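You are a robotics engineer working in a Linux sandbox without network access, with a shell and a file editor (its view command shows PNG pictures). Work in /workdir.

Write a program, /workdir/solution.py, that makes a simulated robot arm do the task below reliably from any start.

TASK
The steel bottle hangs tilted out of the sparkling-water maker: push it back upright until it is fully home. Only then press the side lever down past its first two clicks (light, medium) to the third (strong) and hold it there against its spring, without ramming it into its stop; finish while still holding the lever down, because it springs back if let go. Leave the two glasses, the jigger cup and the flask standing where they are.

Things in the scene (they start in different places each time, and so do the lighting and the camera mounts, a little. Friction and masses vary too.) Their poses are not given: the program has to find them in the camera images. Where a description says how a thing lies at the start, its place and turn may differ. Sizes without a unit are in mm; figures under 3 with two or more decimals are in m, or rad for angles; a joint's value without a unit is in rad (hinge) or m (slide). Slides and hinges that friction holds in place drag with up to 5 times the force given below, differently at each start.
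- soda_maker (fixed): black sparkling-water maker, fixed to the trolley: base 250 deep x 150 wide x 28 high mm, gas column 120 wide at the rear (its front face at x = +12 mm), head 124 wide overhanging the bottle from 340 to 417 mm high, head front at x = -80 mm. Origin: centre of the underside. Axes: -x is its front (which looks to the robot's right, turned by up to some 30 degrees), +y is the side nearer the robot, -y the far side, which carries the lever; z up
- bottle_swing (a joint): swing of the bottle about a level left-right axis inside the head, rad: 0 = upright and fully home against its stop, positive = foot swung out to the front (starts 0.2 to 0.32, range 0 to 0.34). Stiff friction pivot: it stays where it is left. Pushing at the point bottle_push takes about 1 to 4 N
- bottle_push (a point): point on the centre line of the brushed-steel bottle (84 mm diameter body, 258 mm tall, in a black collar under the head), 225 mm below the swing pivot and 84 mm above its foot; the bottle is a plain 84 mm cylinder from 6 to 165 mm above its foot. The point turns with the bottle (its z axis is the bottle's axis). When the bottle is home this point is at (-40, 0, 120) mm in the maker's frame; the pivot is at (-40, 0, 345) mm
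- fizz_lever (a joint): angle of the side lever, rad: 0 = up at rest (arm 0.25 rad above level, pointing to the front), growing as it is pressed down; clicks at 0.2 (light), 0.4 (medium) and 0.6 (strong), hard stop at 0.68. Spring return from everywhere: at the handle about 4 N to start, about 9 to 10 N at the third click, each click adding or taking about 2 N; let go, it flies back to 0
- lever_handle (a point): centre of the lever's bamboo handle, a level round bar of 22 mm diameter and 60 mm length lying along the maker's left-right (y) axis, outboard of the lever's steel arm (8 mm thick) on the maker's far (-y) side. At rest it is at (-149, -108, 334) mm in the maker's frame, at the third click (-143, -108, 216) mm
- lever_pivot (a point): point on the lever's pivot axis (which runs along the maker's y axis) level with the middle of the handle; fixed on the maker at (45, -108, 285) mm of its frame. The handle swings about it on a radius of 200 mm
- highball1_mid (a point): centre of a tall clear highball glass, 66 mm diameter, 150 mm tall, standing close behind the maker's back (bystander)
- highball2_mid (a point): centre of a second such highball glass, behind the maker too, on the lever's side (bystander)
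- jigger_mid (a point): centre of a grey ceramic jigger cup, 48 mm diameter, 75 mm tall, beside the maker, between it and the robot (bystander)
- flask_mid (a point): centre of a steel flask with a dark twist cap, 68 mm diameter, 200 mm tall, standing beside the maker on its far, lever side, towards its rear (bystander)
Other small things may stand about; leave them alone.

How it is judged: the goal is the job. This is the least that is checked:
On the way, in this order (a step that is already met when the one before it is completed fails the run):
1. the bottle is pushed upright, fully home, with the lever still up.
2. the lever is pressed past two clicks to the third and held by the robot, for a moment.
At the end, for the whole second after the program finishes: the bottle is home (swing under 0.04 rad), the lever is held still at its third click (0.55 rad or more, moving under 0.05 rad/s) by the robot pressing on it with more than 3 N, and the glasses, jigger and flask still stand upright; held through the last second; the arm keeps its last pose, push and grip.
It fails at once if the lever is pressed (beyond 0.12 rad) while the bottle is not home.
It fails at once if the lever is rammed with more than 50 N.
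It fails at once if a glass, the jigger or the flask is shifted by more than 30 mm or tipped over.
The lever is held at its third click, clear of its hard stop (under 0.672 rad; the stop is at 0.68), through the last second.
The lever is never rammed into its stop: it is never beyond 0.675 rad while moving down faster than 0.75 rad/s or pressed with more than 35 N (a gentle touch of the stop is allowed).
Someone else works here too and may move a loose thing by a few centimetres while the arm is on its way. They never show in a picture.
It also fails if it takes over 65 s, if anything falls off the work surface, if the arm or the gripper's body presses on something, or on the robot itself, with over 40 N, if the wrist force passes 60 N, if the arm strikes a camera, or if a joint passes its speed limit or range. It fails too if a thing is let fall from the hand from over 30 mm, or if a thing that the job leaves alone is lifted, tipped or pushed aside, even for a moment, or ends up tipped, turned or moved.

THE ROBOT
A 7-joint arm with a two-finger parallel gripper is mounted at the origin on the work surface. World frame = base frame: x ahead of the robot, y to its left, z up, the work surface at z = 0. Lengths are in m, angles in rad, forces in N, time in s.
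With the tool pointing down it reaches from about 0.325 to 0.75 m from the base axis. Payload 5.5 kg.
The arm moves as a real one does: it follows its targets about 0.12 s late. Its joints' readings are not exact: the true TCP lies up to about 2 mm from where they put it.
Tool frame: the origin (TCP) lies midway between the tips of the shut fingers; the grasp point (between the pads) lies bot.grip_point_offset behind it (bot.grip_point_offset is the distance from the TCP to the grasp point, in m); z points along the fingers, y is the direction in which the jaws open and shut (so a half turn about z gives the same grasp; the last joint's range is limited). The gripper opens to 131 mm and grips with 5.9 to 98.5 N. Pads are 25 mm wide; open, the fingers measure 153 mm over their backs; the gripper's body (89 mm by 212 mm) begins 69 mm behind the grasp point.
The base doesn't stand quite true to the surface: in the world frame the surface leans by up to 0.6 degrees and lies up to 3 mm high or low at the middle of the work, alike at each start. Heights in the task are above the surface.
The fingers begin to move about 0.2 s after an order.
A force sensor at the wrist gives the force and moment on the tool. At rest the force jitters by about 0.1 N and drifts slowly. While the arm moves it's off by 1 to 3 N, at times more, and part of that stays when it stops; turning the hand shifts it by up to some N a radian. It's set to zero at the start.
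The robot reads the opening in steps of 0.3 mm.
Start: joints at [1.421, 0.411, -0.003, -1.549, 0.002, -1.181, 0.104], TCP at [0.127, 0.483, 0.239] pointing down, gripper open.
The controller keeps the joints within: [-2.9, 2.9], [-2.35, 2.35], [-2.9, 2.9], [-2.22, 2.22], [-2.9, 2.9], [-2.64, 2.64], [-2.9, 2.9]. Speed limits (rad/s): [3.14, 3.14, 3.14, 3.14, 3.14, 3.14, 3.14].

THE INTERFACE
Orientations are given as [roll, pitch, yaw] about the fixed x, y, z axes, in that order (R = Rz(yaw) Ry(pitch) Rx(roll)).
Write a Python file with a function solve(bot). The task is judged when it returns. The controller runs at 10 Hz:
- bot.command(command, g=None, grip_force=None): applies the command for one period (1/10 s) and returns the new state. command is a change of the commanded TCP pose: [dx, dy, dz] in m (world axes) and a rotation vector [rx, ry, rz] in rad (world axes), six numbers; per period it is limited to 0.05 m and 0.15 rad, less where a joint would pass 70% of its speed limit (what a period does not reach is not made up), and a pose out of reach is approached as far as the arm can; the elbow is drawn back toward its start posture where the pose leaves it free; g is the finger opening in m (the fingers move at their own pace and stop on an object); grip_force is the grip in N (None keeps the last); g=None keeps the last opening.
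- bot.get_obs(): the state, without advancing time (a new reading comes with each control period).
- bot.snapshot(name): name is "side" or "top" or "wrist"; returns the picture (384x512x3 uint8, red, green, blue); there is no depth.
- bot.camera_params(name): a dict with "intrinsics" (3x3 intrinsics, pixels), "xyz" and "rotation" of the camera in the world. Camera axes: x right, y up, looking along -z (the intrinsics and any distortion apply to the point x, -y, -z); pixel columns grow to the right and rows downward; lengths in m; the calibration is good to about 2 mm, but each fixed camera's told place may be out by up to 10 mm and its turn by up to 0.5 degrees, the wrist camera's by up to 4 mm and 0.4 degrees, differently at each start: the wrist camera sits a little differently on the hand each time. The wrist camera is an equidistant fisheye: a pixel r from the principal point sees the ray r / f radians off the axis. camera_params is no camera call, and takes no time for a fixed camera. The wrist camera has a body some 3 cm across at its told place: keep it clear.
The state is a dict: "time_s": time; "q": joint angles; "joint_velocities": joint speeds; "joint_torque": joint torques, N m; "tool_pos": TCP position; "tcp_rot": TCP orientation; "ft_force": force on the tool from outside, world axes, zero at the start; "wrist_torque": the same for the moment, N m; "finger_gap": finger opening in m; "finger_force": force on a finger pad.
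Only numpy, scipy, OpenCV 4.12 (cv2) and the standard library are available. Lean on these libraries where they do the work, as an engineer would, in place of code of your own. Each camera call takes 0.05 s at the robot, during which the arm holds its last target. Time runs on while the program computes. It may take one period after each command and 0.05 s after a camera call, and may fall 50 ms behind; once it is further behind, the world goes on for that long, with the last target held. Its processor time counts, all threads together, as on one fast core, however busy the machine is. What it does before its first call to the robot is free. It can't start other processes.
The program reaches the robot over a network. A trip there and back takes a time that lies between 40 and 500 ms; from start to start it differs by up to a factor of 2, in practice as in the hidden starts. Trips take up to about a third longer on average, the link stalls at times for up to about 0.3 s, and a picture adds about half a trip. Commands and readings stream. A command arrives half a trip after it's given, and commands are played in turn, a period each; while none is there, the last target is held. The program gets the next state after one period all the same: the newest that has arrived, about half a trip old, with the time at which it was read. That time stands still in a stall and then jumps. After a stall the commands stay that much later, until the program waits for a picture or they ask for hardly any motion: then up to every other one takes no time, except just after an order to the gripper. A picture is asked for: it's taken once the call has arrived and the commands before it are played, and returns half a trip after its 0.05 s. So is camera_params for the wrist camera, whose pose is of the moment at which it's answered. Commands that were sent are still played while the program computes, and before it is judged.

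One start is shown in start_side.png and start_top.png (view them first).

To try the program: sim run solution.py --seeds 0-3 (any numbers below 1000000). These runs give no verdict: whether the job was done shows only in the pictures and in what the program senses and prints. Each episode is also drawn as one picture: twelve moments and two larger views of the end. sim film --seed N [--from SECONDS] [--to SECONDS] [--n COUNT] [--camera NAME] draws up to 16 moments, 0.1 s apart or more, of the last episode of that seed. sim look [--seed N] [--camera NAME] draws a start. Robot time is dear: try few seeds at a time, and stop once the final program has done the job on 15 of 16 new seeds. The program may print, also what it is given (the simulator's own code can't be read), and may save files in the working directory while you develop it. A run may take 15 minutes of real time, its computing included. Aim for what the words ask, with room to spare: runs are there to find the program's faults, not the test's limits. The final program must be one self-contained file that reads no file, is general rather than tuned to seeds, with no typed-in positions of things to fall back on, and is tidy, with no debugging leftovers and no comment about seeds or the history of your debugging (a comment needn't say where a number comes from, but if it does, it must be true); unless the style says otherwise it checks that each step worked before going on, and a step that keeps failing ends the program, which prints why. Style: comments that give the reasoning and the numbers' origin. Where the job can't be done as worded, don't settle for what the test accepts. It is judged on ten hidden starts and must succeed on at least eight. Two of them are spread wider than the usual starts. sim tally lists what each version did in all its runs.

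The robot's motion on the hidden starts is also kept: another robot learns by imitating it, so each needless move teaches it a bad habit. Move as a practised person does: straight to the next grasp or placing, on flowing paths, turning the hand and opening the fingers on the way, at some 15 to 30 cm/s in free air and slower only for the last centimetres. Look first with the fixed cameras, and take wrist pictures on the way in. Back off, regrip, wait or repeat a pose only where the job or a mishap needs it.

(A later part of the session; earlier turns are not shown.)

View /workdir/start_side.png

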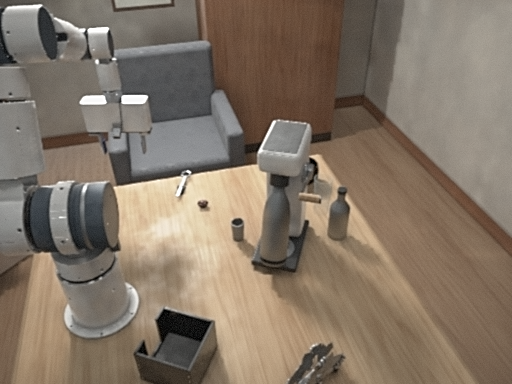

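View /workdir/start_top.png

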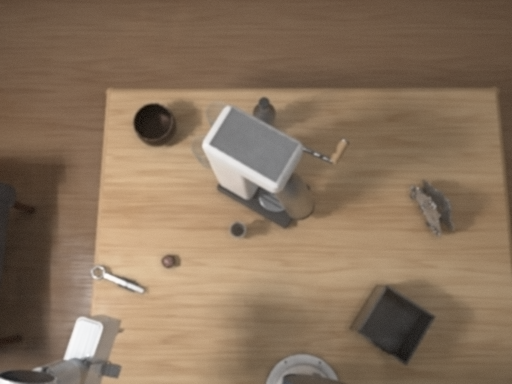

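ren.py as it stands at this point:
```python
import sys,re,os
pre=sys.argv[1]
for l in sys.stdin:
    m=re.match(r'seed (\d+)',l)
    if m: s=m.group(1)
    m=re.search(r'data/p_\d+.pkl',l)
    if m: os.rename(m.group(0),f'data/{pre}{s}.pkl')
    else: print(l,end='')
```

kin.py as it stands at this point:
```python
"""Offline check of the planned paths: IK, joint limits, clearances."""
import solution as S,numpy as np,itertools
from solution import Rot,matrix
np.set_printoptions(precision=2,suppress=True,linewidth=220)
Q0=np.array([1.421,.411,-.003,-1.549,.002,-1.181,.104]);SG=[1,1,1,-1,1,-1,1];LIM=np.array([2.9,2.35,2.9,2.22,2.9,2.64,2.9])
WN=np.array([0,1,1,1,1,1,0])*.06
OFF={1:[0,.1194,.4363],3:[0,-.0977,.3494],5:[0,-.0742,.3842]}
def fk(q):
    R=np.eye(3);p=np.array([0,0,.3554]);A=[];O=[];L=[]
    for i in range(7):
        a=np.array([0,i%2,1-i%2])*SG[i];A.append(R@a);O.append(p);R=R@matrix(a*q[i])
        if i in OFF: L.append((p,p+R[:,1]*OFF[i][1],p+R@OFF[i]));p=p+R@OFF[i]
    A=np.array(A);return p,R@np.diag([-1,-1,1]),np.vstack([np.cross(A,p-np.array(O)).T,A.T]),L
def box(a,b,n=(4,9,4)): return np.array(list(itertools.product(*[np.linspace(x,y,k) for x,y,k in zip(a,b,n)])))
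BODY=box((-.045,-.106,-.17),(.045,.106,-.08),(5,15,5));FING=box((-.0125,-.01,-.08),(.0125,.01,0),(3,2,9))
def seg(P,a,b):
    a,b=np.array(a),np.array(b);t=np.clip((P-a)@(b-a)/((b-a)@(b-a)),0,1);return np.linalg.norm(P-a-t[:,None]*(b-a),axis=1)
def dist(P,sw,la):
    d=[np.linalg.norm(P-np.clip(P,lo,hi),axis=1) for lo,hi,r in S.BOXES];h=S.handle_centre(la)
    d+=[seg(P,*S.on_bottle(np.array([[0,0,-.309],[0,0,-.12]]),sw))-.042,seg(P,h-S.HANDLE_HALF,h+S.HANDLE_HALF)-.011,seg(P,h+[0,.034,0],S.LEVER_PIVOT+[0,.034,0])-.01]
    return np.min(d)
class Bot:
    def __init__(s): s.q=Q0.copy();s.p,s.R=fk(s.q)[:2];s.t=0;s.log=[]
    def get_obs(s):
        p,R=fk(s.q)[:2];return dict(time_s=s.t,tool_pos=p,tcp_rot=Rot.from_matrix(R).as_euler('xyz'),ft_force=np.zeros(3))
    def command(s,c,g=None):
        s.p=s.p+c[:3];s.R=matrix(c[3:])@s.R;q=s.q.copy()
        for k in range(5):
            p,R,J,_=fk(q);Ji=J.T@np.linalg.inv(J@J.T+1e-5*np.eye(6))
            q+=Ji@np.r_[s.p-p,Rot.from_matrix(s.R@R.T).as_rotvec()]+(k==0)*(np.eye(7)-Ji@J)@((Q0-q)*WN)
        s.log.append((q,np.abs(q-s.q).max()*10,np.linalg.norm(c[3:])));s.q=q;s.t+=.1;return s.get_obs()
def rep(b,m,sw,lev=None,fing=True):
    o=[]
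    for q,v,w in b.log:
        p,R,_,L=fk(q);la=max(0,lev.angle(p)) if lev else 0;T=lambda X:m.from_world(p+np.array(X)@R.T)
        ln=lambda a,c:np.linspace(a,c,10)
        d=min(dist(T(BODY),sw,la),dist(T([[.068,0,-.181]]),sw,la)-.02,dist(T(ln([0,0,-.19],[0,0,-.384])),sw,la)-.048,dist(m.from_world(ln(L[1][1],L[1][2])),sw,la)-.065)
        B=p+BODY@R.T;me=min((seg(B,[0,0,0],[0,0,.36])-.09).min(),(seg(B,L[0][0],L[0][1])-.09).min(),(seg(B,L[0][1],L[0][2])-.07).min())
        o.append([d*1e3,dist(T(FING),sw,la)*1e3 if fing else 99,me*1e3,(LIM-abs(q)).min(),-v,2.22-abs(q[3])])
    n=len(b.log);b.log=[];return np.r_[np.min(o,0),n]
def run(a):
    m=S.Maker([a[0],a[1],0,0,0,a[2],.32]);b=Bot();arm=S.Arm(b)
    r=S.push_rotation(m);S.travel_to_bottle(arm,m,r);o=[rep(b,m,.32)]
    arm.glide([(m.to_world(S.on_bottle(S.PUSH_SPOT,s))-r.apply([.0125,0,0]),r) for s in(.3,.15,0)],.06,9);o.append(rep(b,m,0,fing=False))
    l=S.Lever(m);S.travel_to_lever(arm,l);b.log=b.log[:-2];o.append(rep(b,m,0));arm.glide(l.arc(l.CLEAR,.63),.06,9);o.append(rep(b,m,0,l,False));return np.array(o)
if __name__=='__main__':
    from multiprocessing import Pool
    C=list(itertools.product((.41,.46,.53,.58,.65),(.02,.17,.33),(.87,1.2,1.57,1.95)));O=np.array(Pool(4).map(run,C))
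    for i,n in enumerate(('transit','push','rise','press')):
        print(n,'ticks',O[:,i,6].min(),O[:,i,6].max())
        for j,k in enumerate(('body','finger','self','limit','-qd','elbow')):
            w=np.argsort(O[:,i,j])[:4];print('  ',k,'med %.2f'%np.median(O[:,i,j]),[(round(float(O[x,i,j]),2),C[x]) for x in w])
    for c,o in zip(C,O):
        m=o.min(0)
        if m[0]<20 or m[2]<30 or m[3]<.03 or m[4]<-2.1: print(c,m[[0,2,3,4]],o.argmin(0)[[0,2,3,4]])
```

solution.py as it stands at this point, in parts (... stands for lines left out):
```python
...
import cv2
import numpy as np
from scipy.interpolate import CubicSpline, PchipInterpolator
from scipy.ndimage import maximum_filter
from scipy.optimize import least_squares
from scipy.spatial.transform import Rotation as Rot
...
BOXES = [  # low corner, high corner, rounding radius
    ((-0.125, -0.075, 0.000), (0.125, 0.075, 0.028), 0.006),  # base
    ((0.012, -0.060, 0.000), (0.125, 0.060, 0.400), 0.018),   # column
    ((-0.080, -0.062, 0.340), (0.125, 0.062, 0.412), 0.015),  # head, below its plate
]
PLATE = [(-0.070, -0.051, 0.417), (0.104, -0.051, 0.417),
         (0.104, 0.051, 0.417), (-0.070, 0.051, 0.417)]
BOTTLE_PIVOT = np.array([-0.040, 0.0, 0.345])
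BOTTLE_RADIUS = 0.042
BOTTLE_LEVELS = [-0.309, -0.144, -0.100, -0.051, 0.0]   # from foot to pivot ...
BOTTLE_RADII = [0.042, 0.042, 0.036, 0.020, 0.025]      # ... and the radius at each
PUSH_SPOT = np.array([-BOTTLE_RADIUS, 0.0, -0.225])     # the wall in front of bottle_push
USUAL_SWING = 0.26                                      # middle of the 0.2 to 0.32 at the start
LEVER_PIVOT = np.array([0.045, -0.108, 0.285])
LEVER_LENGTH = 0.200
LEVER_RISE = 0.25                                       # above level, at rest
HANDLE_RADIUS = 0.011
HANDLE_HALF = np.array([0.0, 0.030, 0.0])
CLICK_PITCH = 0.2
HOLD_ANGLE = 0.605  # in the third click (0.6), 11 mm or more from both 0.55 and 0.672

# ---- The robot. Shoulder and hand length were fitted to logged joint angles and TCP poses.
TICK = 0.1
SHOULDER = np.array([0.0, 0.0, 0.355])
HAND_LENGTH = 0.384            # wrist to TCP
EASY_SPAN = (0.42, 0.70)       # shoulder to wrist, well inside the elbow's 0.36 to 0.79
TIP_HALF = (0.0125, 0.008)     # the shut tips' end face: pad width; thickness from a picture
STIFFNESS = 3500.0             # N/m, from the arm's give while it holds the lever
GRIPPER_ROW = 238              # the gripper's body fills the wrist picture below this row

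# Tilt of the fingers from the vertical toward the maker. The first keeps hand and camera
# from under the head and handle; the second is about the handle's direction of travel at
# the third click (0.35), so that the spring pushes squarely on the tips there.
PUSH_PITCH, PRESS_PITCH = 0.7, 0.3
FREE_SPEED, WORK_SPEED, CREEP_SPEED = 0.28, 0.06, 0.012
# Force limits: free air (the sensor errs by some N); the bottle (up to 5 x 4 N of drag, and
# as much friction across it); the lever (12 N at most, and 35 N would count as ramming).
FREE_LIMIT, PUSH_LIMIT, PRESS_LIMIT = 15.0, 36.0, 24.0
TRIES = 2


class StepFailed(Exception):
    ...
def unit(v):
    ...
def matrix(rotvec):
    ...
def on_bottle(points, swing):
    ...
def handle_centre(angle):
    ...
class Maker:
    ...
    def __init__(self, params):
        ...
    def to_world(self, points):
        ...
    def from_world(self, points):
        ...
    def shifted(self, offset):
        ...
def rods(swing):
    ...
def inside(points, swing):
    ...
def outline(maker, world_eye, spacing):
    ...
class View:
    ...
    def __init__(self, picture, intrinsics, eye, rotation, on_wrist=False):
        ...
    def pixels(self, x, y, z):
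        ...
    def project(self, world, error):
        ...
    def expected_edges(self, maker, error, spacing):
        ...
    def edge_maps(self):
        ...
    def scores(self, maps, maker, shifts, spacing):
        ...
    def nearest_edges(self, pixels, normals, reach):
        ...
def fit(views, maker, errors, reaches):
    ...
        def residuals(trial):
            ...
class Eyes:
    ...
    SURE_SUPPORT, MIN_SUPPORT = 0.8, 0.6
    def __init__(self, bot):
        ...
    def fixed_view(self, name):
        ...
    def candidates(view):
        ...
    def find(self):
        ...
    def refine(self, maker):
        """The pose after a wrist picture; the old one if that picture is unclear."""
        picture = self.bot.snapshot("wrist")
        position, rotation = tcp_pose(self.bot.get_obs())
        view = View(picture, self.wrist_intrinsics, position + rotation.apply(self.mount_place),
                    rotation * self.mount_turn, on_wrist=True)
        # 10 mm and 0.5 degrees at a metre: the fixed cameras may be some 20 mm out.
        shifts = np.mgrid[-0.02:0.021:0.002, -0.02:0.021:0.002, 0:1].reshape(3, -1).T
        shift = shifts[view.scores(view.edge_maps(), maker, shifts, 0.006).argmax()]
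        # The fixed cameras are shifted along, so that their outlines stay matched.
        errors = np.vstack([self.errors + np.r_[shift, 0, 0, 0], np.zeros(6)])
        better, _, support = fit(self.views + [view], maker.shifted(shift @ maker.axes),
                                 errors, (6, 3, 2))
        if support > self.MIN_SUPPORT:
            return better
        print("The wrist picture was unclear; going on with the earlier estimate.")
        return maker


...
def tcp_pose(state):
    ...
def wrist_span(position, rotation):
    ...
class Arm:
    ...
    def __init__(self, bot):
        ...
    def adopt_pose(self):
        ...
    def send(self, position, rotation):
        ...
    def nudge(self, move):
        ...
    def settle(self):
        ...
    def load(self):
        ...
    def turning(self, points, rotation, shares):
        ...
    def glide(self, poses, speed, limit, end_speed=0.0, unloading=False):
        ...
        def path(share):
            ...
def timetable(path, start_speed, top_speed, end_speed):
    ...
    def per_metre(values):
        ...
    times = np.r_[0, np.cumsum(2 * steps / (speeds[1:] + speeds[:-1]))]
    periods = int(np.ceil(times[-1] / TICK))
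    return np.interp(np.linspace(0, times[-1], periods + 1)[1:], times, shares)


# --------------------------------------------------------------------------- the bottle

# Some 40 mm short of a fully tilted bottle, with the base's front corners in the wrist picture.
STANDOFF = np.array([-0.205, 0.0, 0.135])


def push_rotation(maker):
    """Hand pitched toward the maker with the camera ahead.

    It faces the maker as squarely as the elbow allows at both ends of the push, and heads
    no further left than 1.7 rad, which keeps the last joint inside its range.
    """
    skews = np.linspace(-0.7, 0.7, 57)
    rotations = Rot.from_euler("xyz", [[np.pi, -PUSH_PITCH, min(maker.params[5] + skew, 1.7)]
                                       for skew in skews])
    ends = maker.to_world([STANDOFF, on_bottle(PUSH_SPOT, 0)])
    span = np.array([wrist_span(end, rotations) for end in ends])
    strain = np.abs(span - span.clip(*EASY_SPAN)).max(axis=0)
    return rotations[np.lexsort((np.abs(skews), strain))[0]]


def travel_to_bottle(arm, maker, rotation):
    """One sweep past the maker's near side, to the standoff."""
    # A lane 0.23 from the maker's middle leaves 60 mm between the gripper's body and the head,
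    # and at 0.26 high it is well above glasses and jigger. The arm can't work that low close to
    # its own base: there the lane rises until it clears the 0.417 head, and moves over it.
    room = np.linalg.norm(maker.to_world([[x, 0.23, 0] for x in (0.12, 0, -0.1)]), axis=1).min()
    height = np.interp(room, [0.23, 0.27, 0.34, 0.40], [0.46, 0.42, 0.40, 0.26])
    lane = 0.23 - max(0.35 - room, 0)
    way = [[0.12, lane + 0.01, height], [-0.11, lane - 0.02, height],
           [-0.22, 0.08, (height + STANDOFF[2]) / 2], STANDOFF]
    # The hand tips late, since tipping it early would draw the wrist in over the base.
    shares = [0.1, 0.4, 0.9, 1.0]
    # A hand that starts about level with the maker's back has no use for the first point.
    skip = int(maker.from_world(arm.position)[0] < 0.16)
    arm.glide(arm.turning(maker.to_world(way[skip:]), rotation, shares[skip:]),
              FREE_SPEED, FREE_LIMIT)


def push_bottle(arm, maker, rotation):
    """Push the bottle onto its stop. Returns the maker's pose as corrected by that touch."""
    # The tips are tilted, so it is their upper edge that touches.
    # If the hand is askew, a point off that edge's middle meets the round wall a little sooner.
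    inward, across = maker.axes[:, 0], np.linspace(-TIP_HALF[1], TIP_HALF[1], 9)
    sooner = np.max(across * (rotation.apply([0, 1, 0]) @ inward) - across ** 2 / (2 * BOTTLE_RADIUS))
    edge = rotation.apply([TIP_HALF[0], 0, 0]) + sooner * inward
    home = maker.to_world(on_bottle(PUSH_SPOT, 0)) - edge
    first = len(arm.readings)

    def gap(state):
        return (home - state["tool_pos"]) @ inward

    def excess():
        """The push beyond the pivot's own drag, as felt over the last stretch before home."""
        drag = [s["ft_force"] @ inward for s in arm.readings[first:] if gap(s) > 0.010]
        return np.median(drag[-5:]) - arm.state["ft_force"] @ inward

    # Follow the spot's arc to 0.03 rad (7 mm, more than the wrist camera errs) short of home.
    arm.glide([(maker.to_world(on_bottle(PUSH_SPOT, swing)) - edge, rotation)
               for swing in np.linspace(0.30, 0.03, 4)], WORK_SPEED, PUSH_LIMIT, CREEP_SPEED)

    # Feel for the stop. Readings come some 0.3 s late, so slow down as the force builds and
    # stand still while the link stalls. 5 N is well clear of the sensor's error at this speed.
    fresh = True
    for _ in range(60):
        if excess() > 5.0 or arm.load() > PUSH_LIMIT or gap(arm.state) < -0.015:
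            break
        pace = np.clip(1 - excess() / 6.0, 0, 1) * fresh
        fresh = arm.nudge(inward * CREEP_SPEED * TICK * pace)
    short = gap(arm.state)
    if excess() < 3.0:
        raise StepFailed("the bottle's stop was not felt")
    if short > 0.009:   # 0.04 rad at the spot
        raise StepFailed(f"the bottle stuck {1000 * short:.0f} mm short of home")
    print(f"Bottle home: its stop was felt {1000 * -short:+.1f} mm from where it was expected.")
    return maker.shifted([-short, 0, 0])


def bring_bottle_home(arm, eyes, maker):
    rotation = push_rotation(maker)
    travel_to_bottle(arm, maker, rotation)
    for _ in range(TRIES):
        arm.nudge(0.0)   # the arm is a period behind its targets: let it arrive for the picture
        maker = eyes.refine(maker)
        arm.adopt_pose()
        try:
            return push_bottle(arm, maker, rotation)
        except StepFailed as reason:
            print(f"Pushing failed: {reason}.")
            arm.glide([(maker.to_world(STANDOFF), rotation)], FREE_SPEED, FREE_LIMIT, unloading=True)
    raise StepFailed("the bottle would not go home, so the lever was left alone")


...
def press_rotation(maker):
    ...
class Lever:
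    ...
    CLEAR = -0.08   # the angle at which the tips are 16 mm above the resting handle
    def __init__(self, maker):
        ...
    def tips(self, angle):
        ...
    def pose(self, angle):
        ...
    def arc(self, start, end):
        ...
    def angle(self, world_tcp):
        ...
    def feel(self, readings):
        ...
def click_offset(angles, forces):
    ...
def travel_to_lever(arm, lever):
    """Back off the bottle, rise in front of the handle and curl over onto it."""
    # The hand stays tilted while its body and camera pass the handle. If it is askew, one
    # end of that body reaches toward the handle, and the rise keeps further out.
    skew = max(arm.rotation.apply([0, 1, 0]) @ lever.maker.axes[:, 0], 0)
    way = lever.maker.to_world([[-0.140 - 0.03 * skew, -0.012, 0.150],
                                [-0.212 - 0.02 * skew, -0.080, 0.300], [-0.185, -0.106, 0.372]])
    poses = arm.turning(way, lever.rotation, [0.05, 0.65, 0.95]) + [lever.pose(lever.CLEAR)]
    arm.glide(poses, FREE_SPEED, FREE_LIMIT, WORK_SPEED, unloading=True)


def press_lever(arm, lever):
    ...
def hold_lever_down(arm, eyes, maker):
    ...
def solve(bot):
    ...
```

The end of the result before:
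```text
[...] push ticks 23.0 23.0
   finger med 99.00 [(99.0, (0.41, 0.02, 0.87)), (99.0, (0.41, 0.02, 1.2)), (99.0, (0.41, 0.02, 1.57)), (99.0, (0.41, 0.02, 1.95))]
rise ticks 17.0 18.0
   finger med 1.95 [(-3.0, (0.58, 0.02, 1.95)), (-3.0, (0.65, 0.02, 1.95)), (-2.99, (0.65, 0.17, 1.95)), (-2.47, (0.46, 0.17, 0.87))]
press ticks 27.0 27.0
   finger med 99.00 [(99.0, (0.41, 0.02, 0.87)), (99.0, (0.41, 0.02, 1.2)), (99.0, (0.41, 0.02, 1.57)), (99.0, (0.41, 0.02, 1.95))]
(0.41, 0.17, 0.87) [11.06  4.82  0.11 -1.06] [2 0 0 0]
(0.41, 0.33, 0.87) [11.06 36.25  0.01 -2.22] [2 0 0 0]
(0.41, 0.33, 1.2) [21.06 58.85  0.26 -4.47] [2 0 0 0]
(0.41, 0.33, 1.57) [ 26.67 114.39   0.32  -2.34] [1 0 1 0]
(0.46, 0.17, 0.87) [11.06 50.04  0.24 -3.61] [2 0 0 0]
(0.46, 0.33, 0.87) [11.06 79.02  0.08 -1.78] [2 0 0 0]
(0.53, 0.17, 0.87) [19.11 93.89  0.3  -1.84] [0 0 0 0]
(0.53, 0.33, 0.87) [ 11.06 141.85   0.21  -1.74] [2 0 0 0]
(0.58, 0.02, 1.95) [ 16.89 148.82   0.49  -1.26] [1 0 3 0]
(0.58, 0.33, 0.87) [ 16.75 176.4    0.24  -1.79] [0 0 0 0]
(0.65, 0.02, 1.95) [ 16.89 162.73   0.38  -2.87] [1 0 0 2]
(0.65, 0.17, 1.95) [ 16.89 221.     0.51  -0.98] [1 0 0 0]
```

```bash
cd /workdir; cat > wrap.txt <<'E'

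import pickle,time
_solve=solve;_fit=fit;_co=click_offset
FITS=[];FEEL=[]
def fit(*a):
    r=_fit(*a);FITS.append((r[0].params,r[1],a[0][-1].eye,a[0][-1].axes));print('fit',np.round(r[0].params,4).tolist(),round(r[2],2));return r
def click_offset(a,f):
    r=_co(a,f);FEEL.append((a,f));print('click offset %.4f'%r);return r
class Spy:
    def __init__(s,b): s.b=b;s.log=[];s.pics=[]
    def __getattr__(s,k): return getattr(s.b,k)
    def command(s,c,g=None):
        o=s.b.command(c,g=g);s.log.append((c,o));return o
    def snapshot(s,n):
        im=s.b.snapshot(n);s.pics.append((n,im,s.b.get_obs()));return im
def solve(bot):
    s=Spy(bot)
    try: _solve(s)
    finally:
        fn='data/p_%d.pkl'%time.time_ns();print(fn);pickle.dump((s.log,s.pics,FITS,FEEL),open(fn,'wb'))
E
cat > show.py <<'E'
import sys,pickle,numpy as np,solution as S
np.set_printoptions(precision=1,suppress=True,linewidth=200)
log,pics,F,FE=pickle.load(open(f'data/r{sys.argv[1]}.pkl','rb'));m=S.Maker(F[-1][0])
print([(n,o['time_s'],m.from_world(o['tool_pos'])*1e3) for n,_,o in pics])
for c,o in log: print('%.2f'%o['time_s'],'%4.1f'%(np.linalg.norm(c[:3])*1e3),m.from_world(o['tool_pos'])*1e3,o['ft_force']@m.axes)
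E
cat solution.py wrap.txt > logged.py; sim run logged.py --seeds 2,8,12,15 | python3 ren.py r; python3 show.py 8
```

```text
seed 2: ran (14.98 s, 0.64 s of it while the program computed)
  peaks (forces smoothed over 0.04 s; joint_speed as a share of its limit): {'wrist_N': 13.62, 'joint_speed': 0.41}
  printed:
    fit [0.6027, 0.07, 0.0007, 0.0018, 0.0001, 1.4092, 0.2419] 0.91
    fit [0.5949, 0.0649, -0.0012, 0.001, 0.0023, 1.4123, 0.2469] 0.91
    Bottle home: its stop was felt -0.2 mm from where it was expected.
    click offset 0.0147
    click offset 0.0170
    Lever held at the third click: 0.612 rad, 10.0 N.
seed 8: ran (16.62 s, 0.62 s of it while the program computed)
  peaks (forces smoothed over 0.04 s; joint_speed as a share of its limit): {'wrist_N': 19.92, 'joint_speed': 0.52}
  printed:
    fit [0.4646, 0.1217, 0.0004, 0.0019, 0.0045, 1.1987, 0.2945] 0.89
    fit [0.4588, 0.1233, -0.0014, 0.0028, 0.0069, 1.2023, 0.2963] 0.89
    Bottle home: its stop was felt +5.9 mm from where it was expected.
    click offset -0.0143
    click offset -0.0121
    Lever held at the third click: 0.610 rad, 9.2 N.
seed 12: ran (14.84 s, 0.67 s of it while the program computed)
  peaks (forces smoothed over 0.04 s; joint_speed as a share of its limit): {'wrist_N': 29.47, 'joint_speed': 0.65}
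  printed:
    fit [0.455, 0.2894, -0.0001, 0.0022, 0.002, 1.5048, 0.2644] 0.9
    fit [0.4544, 0.2851, -0.0009, 0.0022, 0.0033, 1.4996, 0.2879] 0.83
    Bottle home: its stop was felt -1.2 mm from where it was expected.
    click offset -0.0077
    click offset -0.0056
    Lever held at the third click: 0.613 rad, 9.8 N.
seed 15: ran (13.99 s, 0.48 s of it while the program computed)
  peaks (forces smoothed over 0.04 s; joint_speed as a share of its limit): {'wrist_N': 27.76, 'joint_speed': 0.54}
  printed:
    fit [0.5254, 0.2342, -0.0003, 0.0044, 0.0058, 0.9796, 0.25] 0.82
    fit [0.5185, 0.2319, -0.0009, 0.0042, 0.0077, 0.983, 0.2466] 0.83
    Bottle home: its stop was felt -0.5 mm from where it was expected.
    click offset -0.0087
    click offset -0.0043
    Lever held at the third click: 0.611 rad, 9.8 N.
seed 2 drawn, picture: /workdir/pics/film_21_2.png
seed 8 drawn, picture: /workdir/pics/film_21_8.png
seed 12 drawn, picture: /workdir/pics/film_21_12.png
seed 15 drawn, picture: /workdir/pics/film_21_15.png
4 run
[('top', 0.4, array([216.5, 441.7, 236.4])), ('side', 0.6917, array([216.5, 441.7, 236.5])), ('wrist', 6.025, array([-204.7,   -8.9,  137.8]))]
1.24  3.5 [216.5 441.7 236.4] [ 0.2 -0.3 -0. ]
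1.33  8.7 [216.5 441.7 236.4] [ 0.1 -0.3 -0.1]
1.43 15.2 [217.1 441.7 237. ] [ 0.1  0.9 -0.4]
1.52 21.2 [217.  438.9 239.3] [ 0.4  0.6 -0.2]
1.64 26.7 [217.3 428.7 245.8] [-0.5  0.8 -1.2]
1.73 27.7 [217.7 413.7 254.5] [ 0.2  0.3 -1.1]
1.81 27.7 [218.2 399.1 263.5] [0.6 0.4 0.9]
1.93 27.7 [218.8 370.6 281.4] [ 1.  -0.4 -0.5]
2.03 27.7 [218.6 347.2 296.3] [ 0.5  0.6 -1.2]
2.13 27.7 [217.8 323.8 311.3] [ 0.4  0.5 -0.7]
2.20 27.7 [216.8 308.3 321.3] [-0.1 -0.4  0.3]
2.20 27.7 [216.8 308.3 321.3] [-0.1 -0.4  0.3]
2.43 27.7 [211.2 258.6 352.2] [-0.7 -4.6  1.5]
2.53 27.6 [210.7 260.  352.1] [ 0.4  0.6 -0.6]
2.63 27.6 [209.3 258.4 354.9] [ 0.1  3.  -3.8]
2.71 27.6 [206.5 244.2 364. ] [ 0.8  0.3 -1.3]
2.83 27.6 [198.4 215.  382.9] [-0.7 -1.7  0. ]
2.93 27.6 [188.9 192.9 397.7] [-1.  -1.2 -1.4]
3.02 27.6 [178.3 174.7 410.7] [-0.9  1.   0.6]
3.14 27.7 [161.8 154.6 426.3] [ 1.6  1.3 -0. ]
3.23 27.7 [144.5 139.9 437.7] [ 1.  -0.1 -1.3]
3.32 27.7 [127.3 128.3 448. ] [ 0.6 -0.7  0.4]
3.42 27.6 [104.5 117.2 459.3] [ 0.6 -0.1  1.8]
3.54 26.2 [ 72.1 108.4 468.4] [ 1.1  0.6 -2. ]
3.64 24.4 [ 44.  104.3 473.5] [-0.3 -0.2  1. ]
3.73 23.5 [ 18.7 101.2 476.3] [-0.2 -0.3  2.1]
3.84 22.5 [-11.3  98.8 477. ] [-0.2 -3.2 -0.5]
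3.93 21.1 [-36.5  97.5 475.3] [-0.6 -2.1 -1.2]
4.03 21.0 [-62.3  96.6 470.9] [1.4 1.  1.8]
4.13 22.2 [-85.7  96.2 463.9] [-0.2  0.2 -0.1]
4.21 25.1 [-101.9   96.   457.1] [-1.1  1.2 -0.6]
4.33 27.6 [-126.    95.7  443.1] [ 1.  -0.6 -1.7]
4.42 27.6 [-141.6   95.7  433.1] [-0.1 -0.1  0.3]
4.53 27.6 [-158.1   94.8  417.8] [0.8 0.5 0.2]
4.63 27.6 [-172.3   93.2  400.6] [ 0.8 -0.2  1.2]
4.73 27.6 [-186.3   90.5  379.6] [ 0.4 -0.7 -1.3]
4.83 27.7 [-199.5   86.3  355.2] [ 1.6 -0.3  1.7]
4.93 27.7 [-213.1   80.8  329.4] [-0.7  2.1  0.7]
5.04 26.7 [-221.3   72.7  301.1] [-1.2  0.4 -0.1]
5.12 21.3 [-224.7   65.   279.7] [-1.2  1.6 -0.7]
5.23 15.1 [-225.9   53.2  252.2] [ 0.1  0.4 -0.7]
5.33  9.0 [-224.6   40.8  227.3] [-0.7  2.2 -1.5]
5.43  3.2 [-221.4   27.6  203.1] [-2.2 -1.  -1.3]
5.54  0.0 [-216.1   15.6  178.7] [-0.7  0.8 -2.6]
6.29  0.6 [-204.5   -6.6  136.8] [ 0.  -0.2 -0.5]
6.38  1.8 [-204.3   -6.3  136.7] [ 0.3 -0.1 -0.4]
6.50  3.1 [-203.9   -5.8  136.1] [-0.1 -0.5 -0.5]
6.62  4.3 [-202.6   -5.6  136.5] [ 0.8 -0.2 -0.3]
6.69  5.5 [-201.    -5.5  137. ] [ 0.3 -0.3 -1.1]
6.81  5.8 [-197.4   -5.1  137.6] [-0.6  0.3 -0.6]
6.91  5.8 [-193.2   -4.5  138. ] [ 0.1  0.1 -0.2]
7.01  5.8 [-189.5   -4.   138.3] [ 0.2 -0.3 -0.3]
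7.09  5.8 [-185.    -3.1  138.3] [ 0.4  0.1 -0.5]
7.19  5.8 [-179.    -1.9  138.2] [ 0.1  0.2 -0.3]
7.31  5.8 [-172.4   -0.6  137.4] [ 0.4 -0.4 -1.1]
7.41  5.8 [-166.    -0.4  136.8] [-0.8  0.9 -1. ]
7.50  5.8 [-160.6   -0.2  135.6] [0.7 0.2 1.2]
7.60  5.8 [-154.9   -0.1  133.8] [ 0.3 -0.   0.1]
7.70  5.8 [-150.1   -0.2  131.4] [-1.9  0.8  0.7]
7.81  5.8 [-144.5   -0.2  128.7] [-2.4  0.1  0.3]
7.91  5.8 [-139.2   -0.3  126.4] [-3.7  0.6 -1.7]
8.01  5.8 [-133.9   -0.4  124.3] [-3.4  1.5 -1.1]
8.11  5.8 [-128.3   -0.6  122.3] [-3.6  1.9 -1.8]
8.20  5.5 [-123.3   -0.7  120.6] [-5.5  0.7 -2.1]
8.31  4.3 [-117.2   -0.8  118.6] [-4.4 -0.1 -2.7]
8.42  3.0 [-111.2   -0.8  116.9] [-4.3 -0.1 -4.2]
8.50  1.8 [-107.    -0.8  115.7] [-4.6 -0.3 -4.8]
8.61  1.2 [-102.6   -0.8  114.6] [-4.2 -1.5 -3.3]
8.70  1.2 [-100.    -0.7  113.8] [-4.3 -2.4 -3.7]
8.78  1.2 [-98.4  -0.7 113.4] [-3.9 -1.9 -2.6]
8.91  1.2 [-96.7  -0.7 112.9] [-3.9 -3.2 -1.7]
9.00  1.2 [-95.5  -0.6 112.6] [-4.3 -3.5 -0.8]
9.10  1.2 [-94.3  -0.6 112.3] [-4.5 -3.6 -1.1]
9.21  1.2 [-93.3  -0.6 112.2] [-4.7 -3.2 -3. ]
9.30  1.1 [-92.4  -0.6 112. ] [-4.6 -3.3 -3.5]
9.41  1.1 [-91.3  -0.6 111.9] [-5.  -3.6 -4.7]
9.51  1.1 [-90.3  -0.6 111.8] [-4.8 -2.7 -5.2]
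9.61  1.1 [-89.3  -0.5 111.7] [-5.3 -3.  -5.1]
9.71  1.0 [-87.9  -0.4 111.8] [-5.4 -2.7 -5. ]
9.81  1.0 [-86.9  -0.3 111.8] [-5.4 -3.2 -5. ]
9.91  1.0 [-85.9  -0.3 111.7] [-6.8 -2.6 -4.9]
10.00  0.7 [-85.8  -0.3 111.6] [-10.8  -1.8  -2.4]
10.12  3.7 [-85.7  -0.4 111.5] [-15.5  -0.3   0.9]
10.21  9.8 [-85.6  -0.4 111.5] [-19.3   0.4   3.3]
10.31 15.9 [-85.6  -0.4 111.6] [-18.9   1.   -1.2]
10.41 22.0 [-85.9  -0.1 113.2] [-7.2 -4.2 -9.6]
10.51 27.1 [-87.9   2.6 121. ] [ 2.4  1.3 -1.4]
10.62 27.7 [-103.5   -1.4  131.3] [ 1.4 -0.4 -0.1]
10.71 27.7 [-120.6   -5.7  143. ] [ 0.5  0.1 -0.3]
10.81 27.7 [-141.1  -12.7  158.9] [-0.9  0.2 -1.3]
10.91 27.7 [-159.7  -21.6  177.2] [-2.1  1.7 -2. ]
11.01 27.7 [-175.7  -32.   197.7] [ 0.5 -0.8 -1.7]
11.02 27.7 [-177.   -33.   199.5] [ 0.2 -0.5 -1.8]
11.02 27.7 [-177.   -33.   199.5] [ 0.2 -0.5 -1.8]
11.30 25.8 [-200.7  -63.7  262.6] [ 1.1 -1.8  4.8]
11.42 19.8 [-203.6  -63.2  267.1] [ 0.7  1.6 -4.5]
11.49 14.0 [-207.3  -68.1  279.8] [-1.1 -0.1 -2. ]
11.60 11.8 [-206.4  -80.3  308. ] [ 1.  -1.   1.7]
11.71 16.1 [-202.2  -89.7  334.3] [-0.8  0.3  0.3]
11.81 15.1 [-195.   -96.3  352.9] [-0.8 -1.   2.9]
11.89  9.0 [-187.4  -99.9  362.7] [-0.4 -0.8  1.7]
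12.01  5.7 [-175.2 -102.7  368.3] [ 0.4 -1.2  0.4]
12.11  5.7 [-161.  -103.4  367.9] [1.5 0.3 0.3]
12.21  5.7 [-146.  -105.1  365.4] [ 1.1  0.6 -0. ]
12.31  5.7 [-136.9 -105.3  361.7] [2.  0.1 0.6]
12.41  5.7 [-136.4 -106.2  357.7] [-1.  -0.8 -0.4]
12.51  5.7 [-136.  -106.2  353.5] [ 1.  -0.  -0.3]
12.61  5.7 [-137.9 -106.6  349.2] [2.4 1.1 3.7]
12.70  5.7 [-140.4 -107.   344.3] [3.1 1.3 5.4]
12.80  5.7 [-143.1 -107.3  337.8] [2.9 0.5 6.4]
12.91  5.7 [-144.8 -107.4  331.6] [3.3 0.3 4.2]
13.02  5.7 [-146.2 -107.4  325.4] [ 1.4 -0.5  3.4]
13.11  5.7 [-147.4 -107.4  319.7] [ 2.3 -0.2  2.7]
13.22  5.7 [-148.4 -107.4  313.1] [1.8 0.6 3.3]
13.31  5.7 [-148.9 -107.4  307.9] [3.3 0.8 6.5]
13.41  5.7 [-149.4 -107.5  302.3] [2.2 1.3 7.9]
13.52  5.7 [-149.8 -107.5  296.2] [2.6 0.2 8.3]
13.60  5.7 [-150.  -107.5  291.4] [4.4 1.3 7.5]
13.70  5.7 [-150.9 -107.7  285.5] [3.5 1.  5.9]
13.82  5.7 [-151.7 -107.9  278.7] [3.4 0.3 5.6]
13.89  5.7 [-152.  -108.   274.4] [3.2 0.9 6.2]
14.02  5.7 [-151.5 -108.   267.4] [3.5 2.  8.9]
14.11  5.7 [-150.9 -108.   262.4] [3.  3.1 9.6]
14.20  4.6 [-150.2 -108.1  257.3] [ 2.1  2.5 11.2]
14.30  3.6 [-149.3 -108.1  251.6] [ 2.9  2.  10.5]
14.41  2.6 [-148.1 -108.1  245.4] [2.8 1.5 8.7]
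14.51  1.5 [-146.9 -108.   239.7] [3.  1.4 7.6]
14.61  0.5 [-145.7 -108.   234.9] [3.  1.3 8.3]
14.70  0.0 [-144.8 -108.1  231.6] [2.5 1.7 9.2]
14.75  0.0 [-144.4 -108.1  230.2] [2.7 1.7 9.2]
14.91  0.0 [-143.5 -108.1  227.2] [ 2.2  2.3 10.5]
15.00  0.0 [-143.3 -108.1  226.5] [ 2.4  2.3 11.3]
15.11  0.0 [-143.2 -108.1  226.4] [ 2.5  2.4 11.2]
```

```bash
cd /workdir; for s in 12 15; do python3 show.py $s | awk 'NR==1 || ($1>6.3 && $1<9.3)'; done; python3 - <<'E'
import pickle,numpy as np,cv2,solution as S
t=[]
for s in (2,8,12,15):
    log,pics,F,FE=pickle.load(open(f'data/r{s}.pkl','rb'));im=pics[2][1];p,e,eye,ax=F[-1]
    K=np.array([[297.3186,0,254.514],[0,297.3186,194.986],[0,0,1]]);v=S.View(im,K,eye,S.Rot.from_matrix(ax*[1,-1,-1]),True)
    pos,r=S.tcp_pose(pics[2][2]);b=(im[...,2].astype(int)-im[...,0]>25);b[:170]=0;b[:,:220]=0;b[:,290:]=0;yy,xx=np.nonzero(b)
    print(s,v.project((pos+r.apply([.0125,0,0]))[None],np.zeros(6)),xx[yy<yy.min()+6].mean(),yy.min(),np.round(e[-1]*1e3,1))
    o=cv2.resize(im[...,::-1],None,fx=2,fy=2,interpolation=cv2.INTER_CUBIC)
    for u in v.expected_edges(S.Maker(p),e[-1],.006)[2]: cv2.circle(o,tuple(np.rint(u*2+.5).astype(int).tolist()),1,(0,255,0),-1)
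    t.append(o[:600,200:824])
cv2.imwrite('pics/z.png',np.vstack([np.hstack(t[:2]),np.hstack(t[2:])]))
E
```

View /workdir/pics/z.png

View /workdir/pics/film_21_2.png

```text
[('top', 0.35, array([175.3, 342.2, 237.7])), ('side', 0.6167, array([175.3, 342.2, 237.7])), ('wrist', 5.275, array([-201.2,   -4.7,  136.9]))]
6.35  5.9 [-178.5   -0.8  137.7] [-0.2 -0.4 -0.1]
6.43  5.9 [-173.1   -0.3  137.5] [-0.4  0.1 -1. ]
6.54  5.9 [-166.6    0.4  136.7] [ 0.1  0.8 -0.3]
6.65  5.9 [-160.7    1.1  135.1] [-0.9  0.1  1.1]
6.73  5.9 [-156.2    1.4  133.5] [-0.2 -0.2  1.1]
6.83  5.9 [-150.9    1.   131.3] [-4.   0.8  1.5]
6.93  5.9 [-145.4    1.   128.9] [-1.   0.7 -0.1]
7.05  5.9 [-139.1    0.8  126.3] [-2.7  0.9 -2. ]
7.14  5.9 [-133.9    0.5  124.6] [-3.7  2.7 -0.7]
7.24  5.9 [-128.3    0.3  122.7] [-4.1  2.4 -0.7]
7.35  5.6 [-122.2    0.1  120.7] [-4.4  1.1 -1.2]
7.43  4.4 [-117.5    0.1  119.3] [-5.5  1.  -1.3]
7.55  3.1 [-110.9    0.   117.5] [-4.6  0.5 -2.4]
7.65  1.8 [-105.5    0.1  116. ] [-4.1  1.1 -0.4]
7.73  1.2 [-102.     0.2  115. ] [-3.8  0.3  0.7]
7.85  1.2 [-98.8   0.3 114.2] [-3.7 -0.1  2.2]
7.93  1.2 [-97.5   0.3 113.7] [-3.6 -0.4  3.4]
8.04  1.2 [-95.9   0.4 113.1] [-3.4 -0.7  3.4]
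8.15  1.2 [-94.3   0.5 112.7] [-3.8 -1.3  3.6]
8.24  1.2 [-93.1   0.6 112.3] [-4.7 -2.9  4.9]
8.35  1.1 [-92.8   0.5 111.9] [-13.8  -0.8  13. ]
8.45  4.1 [-92.7   0.5 111.9] [-17.8   0.5  15.9]
8.55 10.1 [-92.6   0.5 111.8] [-22.7   1.8  19.3]
8.64 16.1 [-92.7   0.5 112. ] [-18.    0.3  11.5]
8.75 22.1 [-93.8   2.2 114.3] [ 1.4 -2.5 -1.5]
8.84 27.0 [-99.2   4.1 120.5] [ 1.4  0.9 -1.2]
8.94 27.4 [-112.7   -1.5  131.7] [-1.4  0.5  0.4]
9.05 27.4 [-133.    -7.4  146.6] [ 1.  -1.8  0.9]
9.14 27.4 [-151.4  -14.5  161.8] [-1.1 -0.9 -2.4]
9.24 27.4 [-169.   -23.8  180.6] [-0.5  0.6 -0.6]
[('top', 0.2833, array([ -8. , 468. , 235.1])), ('side', 0.4833, array([ -8. , 468.1, 235.1])), ('wrist', 4.0667, array([-198.7,   -5.8,  136.5]))]
6.40  1.1 [-104.4   -2.1  112.5] [-4.3 -4.9  0.5]
6.50  1.0 [-101.9   -2.1  112. ] [-4.4 -4.5 -0.5]
6.57  1.0 [-100.5   -2.   111.8] [-4.6 -3.8 -1.4]
6.57  1.0 [-100.5   -2.   111.8] [-4.6 -3.8 -1.4]
6.57  0.0 [-100.5   -2.   111.8] [-4.6 -3.8 -1.4]
6.89  0.0 [-96.   -1.6 111.2] [-4.7 -5.9 -2. ]
6.99  0.9 [-95.9  -1.6 111.1] [-5.4 -5.7 -1.2]
7.08  0.8 [-95.1  -1.6 111. ] [-4.4 -6.1 -1.3]
7.19  1.0 [-94.6  -1.7 110.8] [-4.8 -5.7 -1.3]
7.29  0.9 [-94.2  -1.8 110.7] [-5.3 -4.5 -0.4]
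7.40  0.8 [-93.8  -1.8 110.5] [-8.7 -4.2  2.2]
7.50  3.9 [-93.6  -1.8 110.3] [-12.9  -3.9   6.2]
7.60 10.1 [-93.4  -1.8 110.1] [-17.7  -4.   11.2]
7.70 16.3 [-93.3  -1.8 110. ] [-22.3  -3.7  16. ]
7.78 22.4 [-93.3  -1.8 110.1] [-21.9  -4.1  13.9]
7.90 27.4 [-94.3  -1.9 111.3] [-2.3 -2.6 -2.6]
8.00 27.9 [-99.9   0.1 117.1] [1.3 1.2 0.3]
8.09 27.9 [-112.5   -0.9  125.3] [2.  3.2 0.5]
8.19 27.9 [-133.9   -6.2  137.3] [-0.2 -0.1  1.6]
8.30 27.9 [-157.7  -11.4  153.4] [-0.6  0.3 -0.7]
8.40 27.9 [-178.3  -16.8  170.3] [-1.6  0.2 -0.8]
8.50 27.9 [-194.9  -27.3  190.7] [-0.4 -0.9  1. ]
8.60 27.9 [-208.6  -38.9  212.8] [-0.6  1.3 -0.9]
8.70 26.8 [-217.2  -50.2  236.7] [-0.4 -0.1 -0.6]
8.79 21.1 [-221.4  -60.3  259.5] [-1.3 -0.1 -1.7]
8.89 15.2 [-222.7  -70.8  285.1] [-2.3  0.4  1.8]
9.00 12.6 [-223.   -82.3  312.8] [-0.8 -0.3 -0.2]
9.10 16.6 [-218.1  -91.4  336.8] [ 1.  -1.2  1.7]
9.18 15.2 [-211.2  -96.2  351.2] [ 0.2 -0.7  2.1]
9.18  9.1 [-211.2  -96.2  351.2] [ 0.2 -0.7  2.1]
9.18  5.7 [-211.2  -96.2  351.2] [ 0.2 -0.7  2.1]
2 [[250.49318761 214.48813273]] 250.59574468085106 224 [ 1.   0.8  2.2  2.  -1.9 -1.4]
8 [[250.48189109 214.53495513]] 247.5 219 [ 0.7 -0.2  2.   1.  -1.8 -1.8]
12 [[250.47269649 214.52580295]] 249.0 216 [ 0.1  0.7  0.7  0.7 -0.9  0.3]
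15 [[250.48357349 214.54721078]] 242.4 221 [ 0.8  0.3  0.7  0.7 -1.3 -1.4]
```

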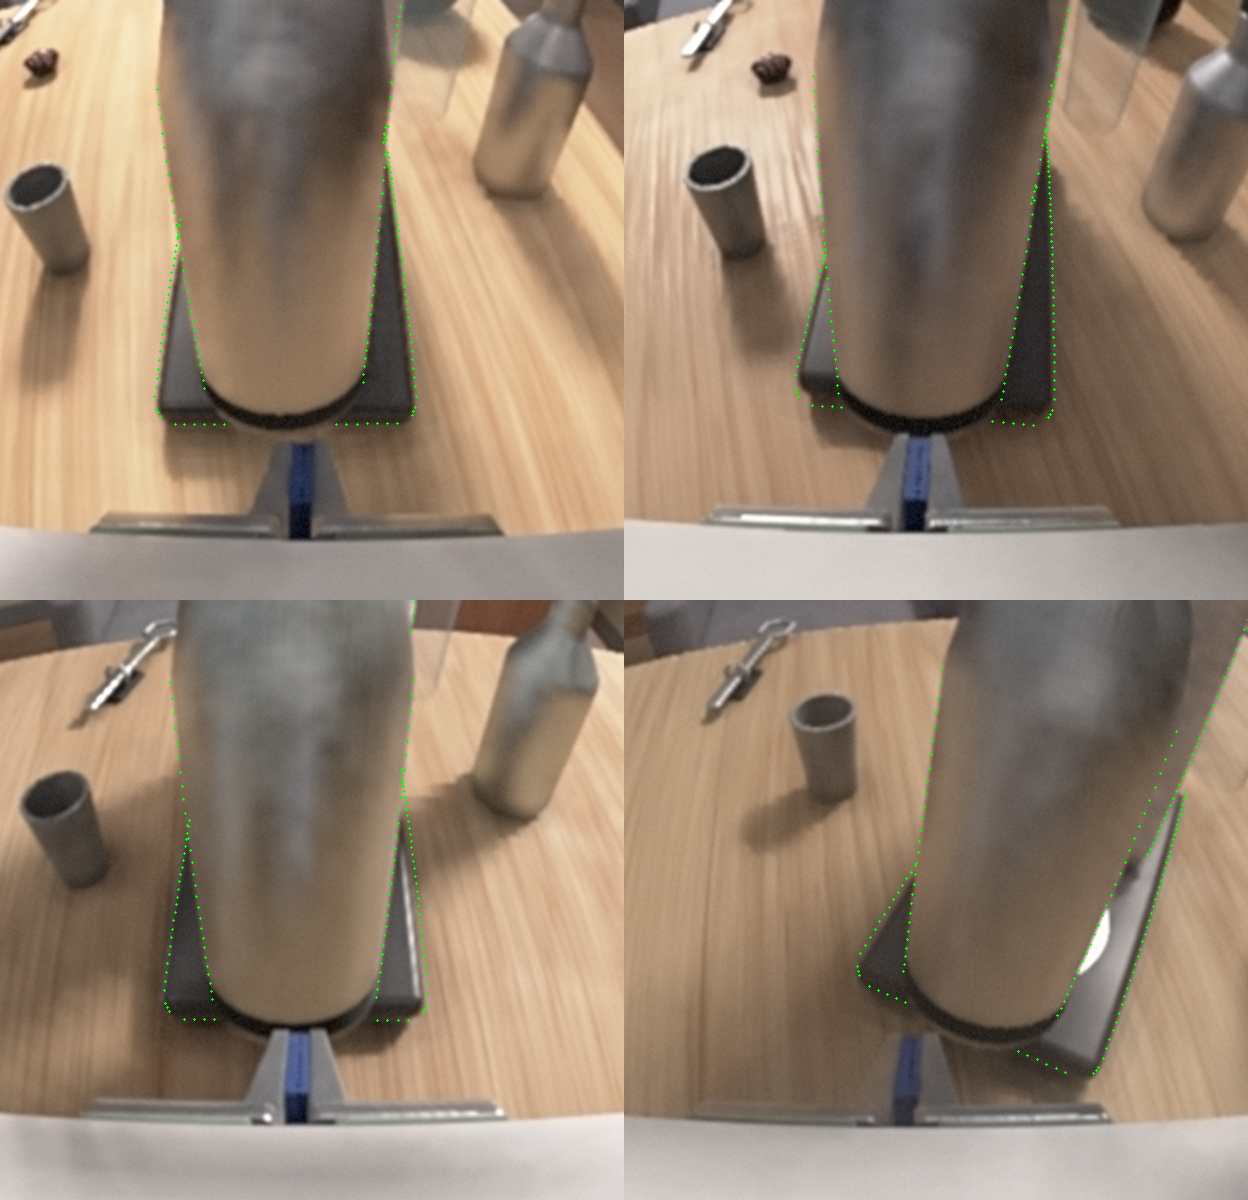

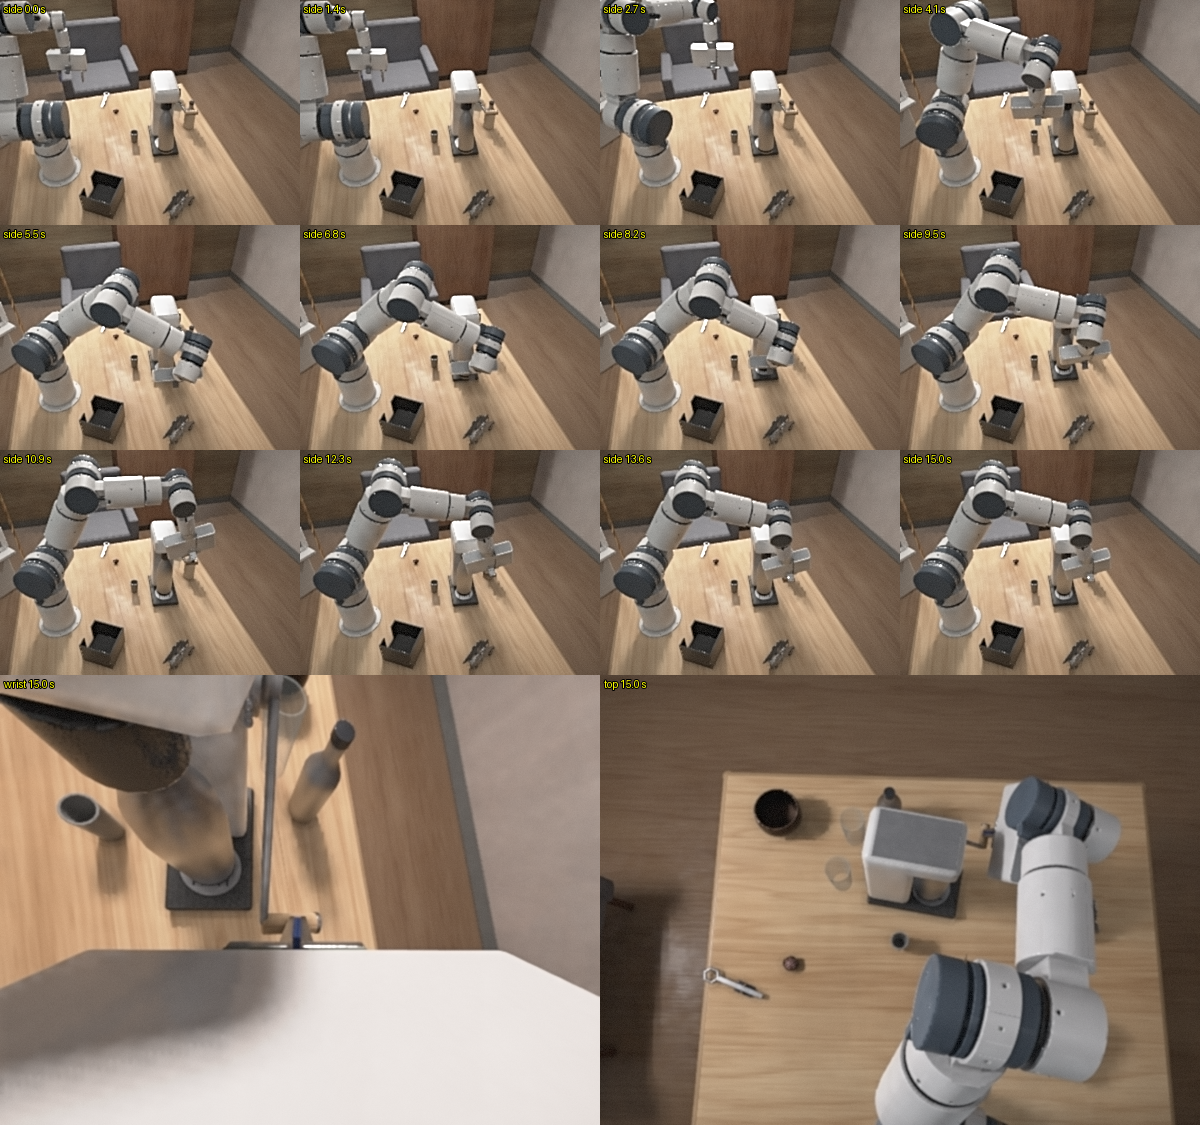

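```bash
cd /workdir; python3 - <<'E'
s=open('solution.py').read()
def R(a,b):
    global s
    assert s.count(a)==1,a
    s=s.replace(a,b)
R('''# Some 40 mm short of a fully tilted bottle, with the base's front corners in the wrist picture.
STANDOFF = np.array([-0.205, 0.0, 0.135])
''','''# On the way down to the bottle: from here the wrist camera sees head, handle, bottle and base.
LOOKOUT = np.array([-0.240, 0.045, 0.280])
# Some 30 mm short of a fully tilted bottle.
STANDOFF = np.array([-0.190, 0.003, 0.165])
''')
R('''    way = [[0.12, lane + 0.01, height], [-0.11, lane - 0.02, height],
           [-0.22, 0.08, (height + STANDOFF[2]) / 2], STANDOFF]''','''    way = [[0.12, lane + 0.01, height], [-0.11, lane - 0.025, height], LOOKOUT]''')
R("[0.46, 0.42, 0.40, 0.26]","[0.46, 0.42, 0.40, 0.27]")
R("at 0.26 high","at 0.27 high")
R("[0.1, 0.4, 0.9, 1.0]","[0.1, 0.5, 1.0]")
R("near side, to the standoff","near side, to the lookout")
R("maker.to_world([STANDOFF, on_bottle","maker.to_world([LOOKOUT, STANDOFF, on_bottle")
R("at both ends of the push, and heads\n    no","from lookout to home, and heads\n    no")
R('''    ends = maker''','''    spots = maker''')
R("wrist_span(end, rotations) for end in ends","wrist_span(spot, rotations) for spot in spots")
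R('''    # Follow the spot's arc to 0.03 rad (7 mm, more than the wrist camera errs) short of home.
    arm.glide([(maker.to_world(on_bottle(PUSH_SPOT, swing)) - edge, rotation)
               for swing in np.linspace(0.30, 0.03, 4)], WORK_SPEED, PUSH_LIMIT, CREEP_SPEED)
''','''    # Join the spot's arc just outside the widest swing (0.32), and follow it to 0.035 rad
    # (8 mm, more than the wrist camera errs) short of home.
    arc = [(maker.to_world(on_bottle(PUSH_SPOT, swing)) - edge, rotation)
           for swing in np.linspace(0.34, 0.035, 5)]
    arm.glide([(maker.to_world(STANDOFF), rotation), arc[0]], FREE_SPEED, FREE_LIMIT, WORK_SPEED)
    arm.glide(arc[1:], WORK_SPEED, PUSH_LIMIT, CREEP_SPEED)
''')
R("0.28, 0.06, 0.012","0.28, 0.06, 0.010")
R("5 N is well clear","4 N is clear");R("excess() > 5.0","excess() > 4.0")
R('''        arm.nudge(0.0)   # the arm is a period behind its targets: let it arrive for the picture
''','''        arm.nudge(0.0)   # the arm is over a period behind its targets:
        arm.nudge(0.0)   # let it arrive, so that picture and pose agree
''')
R('''            arm.glide([(maker.to_world(STANDOFF), rotation)], FREE_SPEED, FREE_LIMIT, unloading=True)
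''','''            arm.glide([(point, rotation) for point in maker.to_world([STANDOFF, LOOKOUT])],
                      FREE_SPEED, FREE_LIMIT, unloading=True)
''')
R("[-0.140 - 0.03 * skew, -0.012, 0.150]","[-0.140 - 0.03 * skew, -0.008, 0.138]")
R('''        shift = shifts[view.scores(view.edge_maps(), maker, shifts, 0.006).argmax()]
''','''        scores = view.scores(view.edge_maps(), maker, shifts, 0.006)
        # Small shifts are likelier: one of 20 mm has to score 0.1 better.
        shift = shifts[np.argmax(scores - 0.1 * (shifts ** 2).sum(axis=1) / 0.02 ** 2)]
''')
R("STIFFNESS = 3500.0 ","STIFFNESS = 4500.0 ")
open('solution.py','w').write(s)
E
cat > stop.txt <<'E'
_pl=press_lever
def press_lever(arm,lever):
    _pl(arm,lever);n=lever.maker.axes@lever.normal;a0=lever.angle(arm.state['tool_pos']);a=lever.angle(arm.position);out=[]
    for _ in range(36):
        a+=.004;arm.send(*lever.pose(a));f=arm.state['ft_force']@n;out.append('%.3f:%.1f'%(lever.angle(arm.state['tool_pos'])-a0,f))
        if f>19: break
    print('beyond hold',' '.join(out[-12:]))
E
cat > ov.py <<'E'
import pickle,sys,numpy as np,cv2,solution as S
t=[]
for s in sys.argv[1:]:
    log,pics,F,FE=pickle.load(open(f'data/r{s}.pkl','rb'));im=pics[-1][1];p,e,eye,ax=F[-1]
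    K=np.array([[297.3186,0,254.514],[0,297.3186,194.986],[0,0,1]]);v=S.View(im,K,eye,S.Rot.from_matrix(ax*[1,-1,-1]),True)
    o=cv2.resize(im[...,::-1],None,fx=2,fy=2,interpolation=cv2.INTER_CUBIC)
    for u in v.expected_edges(S.Maker(p),e[-1],.006)[2]: cv2.circle(o,tuple(np.rint(u*2+.5).astype(int).tolist()),1,(0,255,0),-1)
    t.append(o[:560,200:])
cv2.imwrite('pics/z.png',np.vstack([np.hstack(t[i:i+2]) for i in range(0,len(t),2)]))
E
sed -i 's/^    arm.glide(\[(m.to_world(S.on_bottle/    arm.glide([(m.to_world(S.STANDOFF),r)],.28,9);o[0]=np.minimum(o[0],np.r_[rep(b,m,.32)[:6],99]);arm.glide([(m.to_world(S.on_bottle/' kin.py
OMP_NUM_THREADS=1 python3 kin.py | grep '^(\|ticks\|finger'
```

```text
transit ticks 21.0 41.0
   finger med 35.84 [(33.26, (0.46, 0.17, 0.87)), (33.26, (0.41, 0.33, 0.87)), (33.26, (0.41, 0.17, 0.87)), (33.26, (0.46, 0.33, 0.87))]
push ticks 22.0 23.0
   finger med 99.00 [(99.0, (0.41, 0.02, 0.87)), (99.0, (0.41, 0.02, 1.2)), (99.0, (0.41, 0.02, 1.57)), (99.0, (0.41, 0.02, 1.95))]
rise ticks 17.0 18.0
   finger med 1.82 [(-2.57, (0.65, 0.17, 1.95)), (-2.57, (0.65, 0.02, 1.95)), (-2.57, (0.58, 0.02, 1.95)), (-2.56, (0.53, 0.02, 1.95))]
press ticks 27.0 27.0
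   finger med 99.00 [(99.0, (0.41, 0.02, 0.87)), (99.0, (0.41, 0.02, 1.2)), (99.0, (0.41, 0.02, 1.57)), (99.0, (0.41, 0.02, 1.95))]
(0.41, 0.17, 0.87) [11.89 25.29  0.12 -0.91] [1 0 2 2]
(0.41, 0.33, 0.87) [ 5.64 30.88  0.07 -1.98] [0 0 2 2]
(0.41, 0.33, 1.2) [21.73 77.13  0.27 -3.64] [1 0 2 0]
(0.46, 0.17, 0.87) [11.89 69.67  0.3  -2.55] [1 0 2 0]
(0.46, 0.33, 0.87) [ 0.   79.07  0.17 -1.72] [0 0 2 2]
(0.53, 0.02, 1.95) [ 16.89 157.3    0.46  -1.36] [1 0 3 0]
(0.53, 0.17, 0.87) [  9.27 115.93   0.34  -1.53] [0 0 2 0]
(0.53, 0.33, 0.87) [  0.   147.8    0.33  -1.55] [0 0 2 0]
(0.58, 0.02, 1.95) [ 16.89 148.83   0.49  -1.37] [1 0 3 0]
(0.58, 0.17, 0.87) [ 15.7  148.98   0.34  -1.23] [0 0 0 0]
(0.58, 0.33, 0.87) [  2.59 178.25   0.38  -1.49] [0 0 0 0]
(0.65, 0.02, 1.95) [ 16.89 162.24   0.41  -2.86] [1 0 0 2]
(0.65, 0.17, 1.95) [ 16.89 222.2    0.53  -1.09] [1 0 0 0]
(0.65, 0.33, 0.87) [ 11.88 220.72   0.38  -1.42] [0 0 0 0]
(0.65, 0.33, 1.95) [ 19.7  281.45   0.64  -1.13] [1 0 0 0]
```

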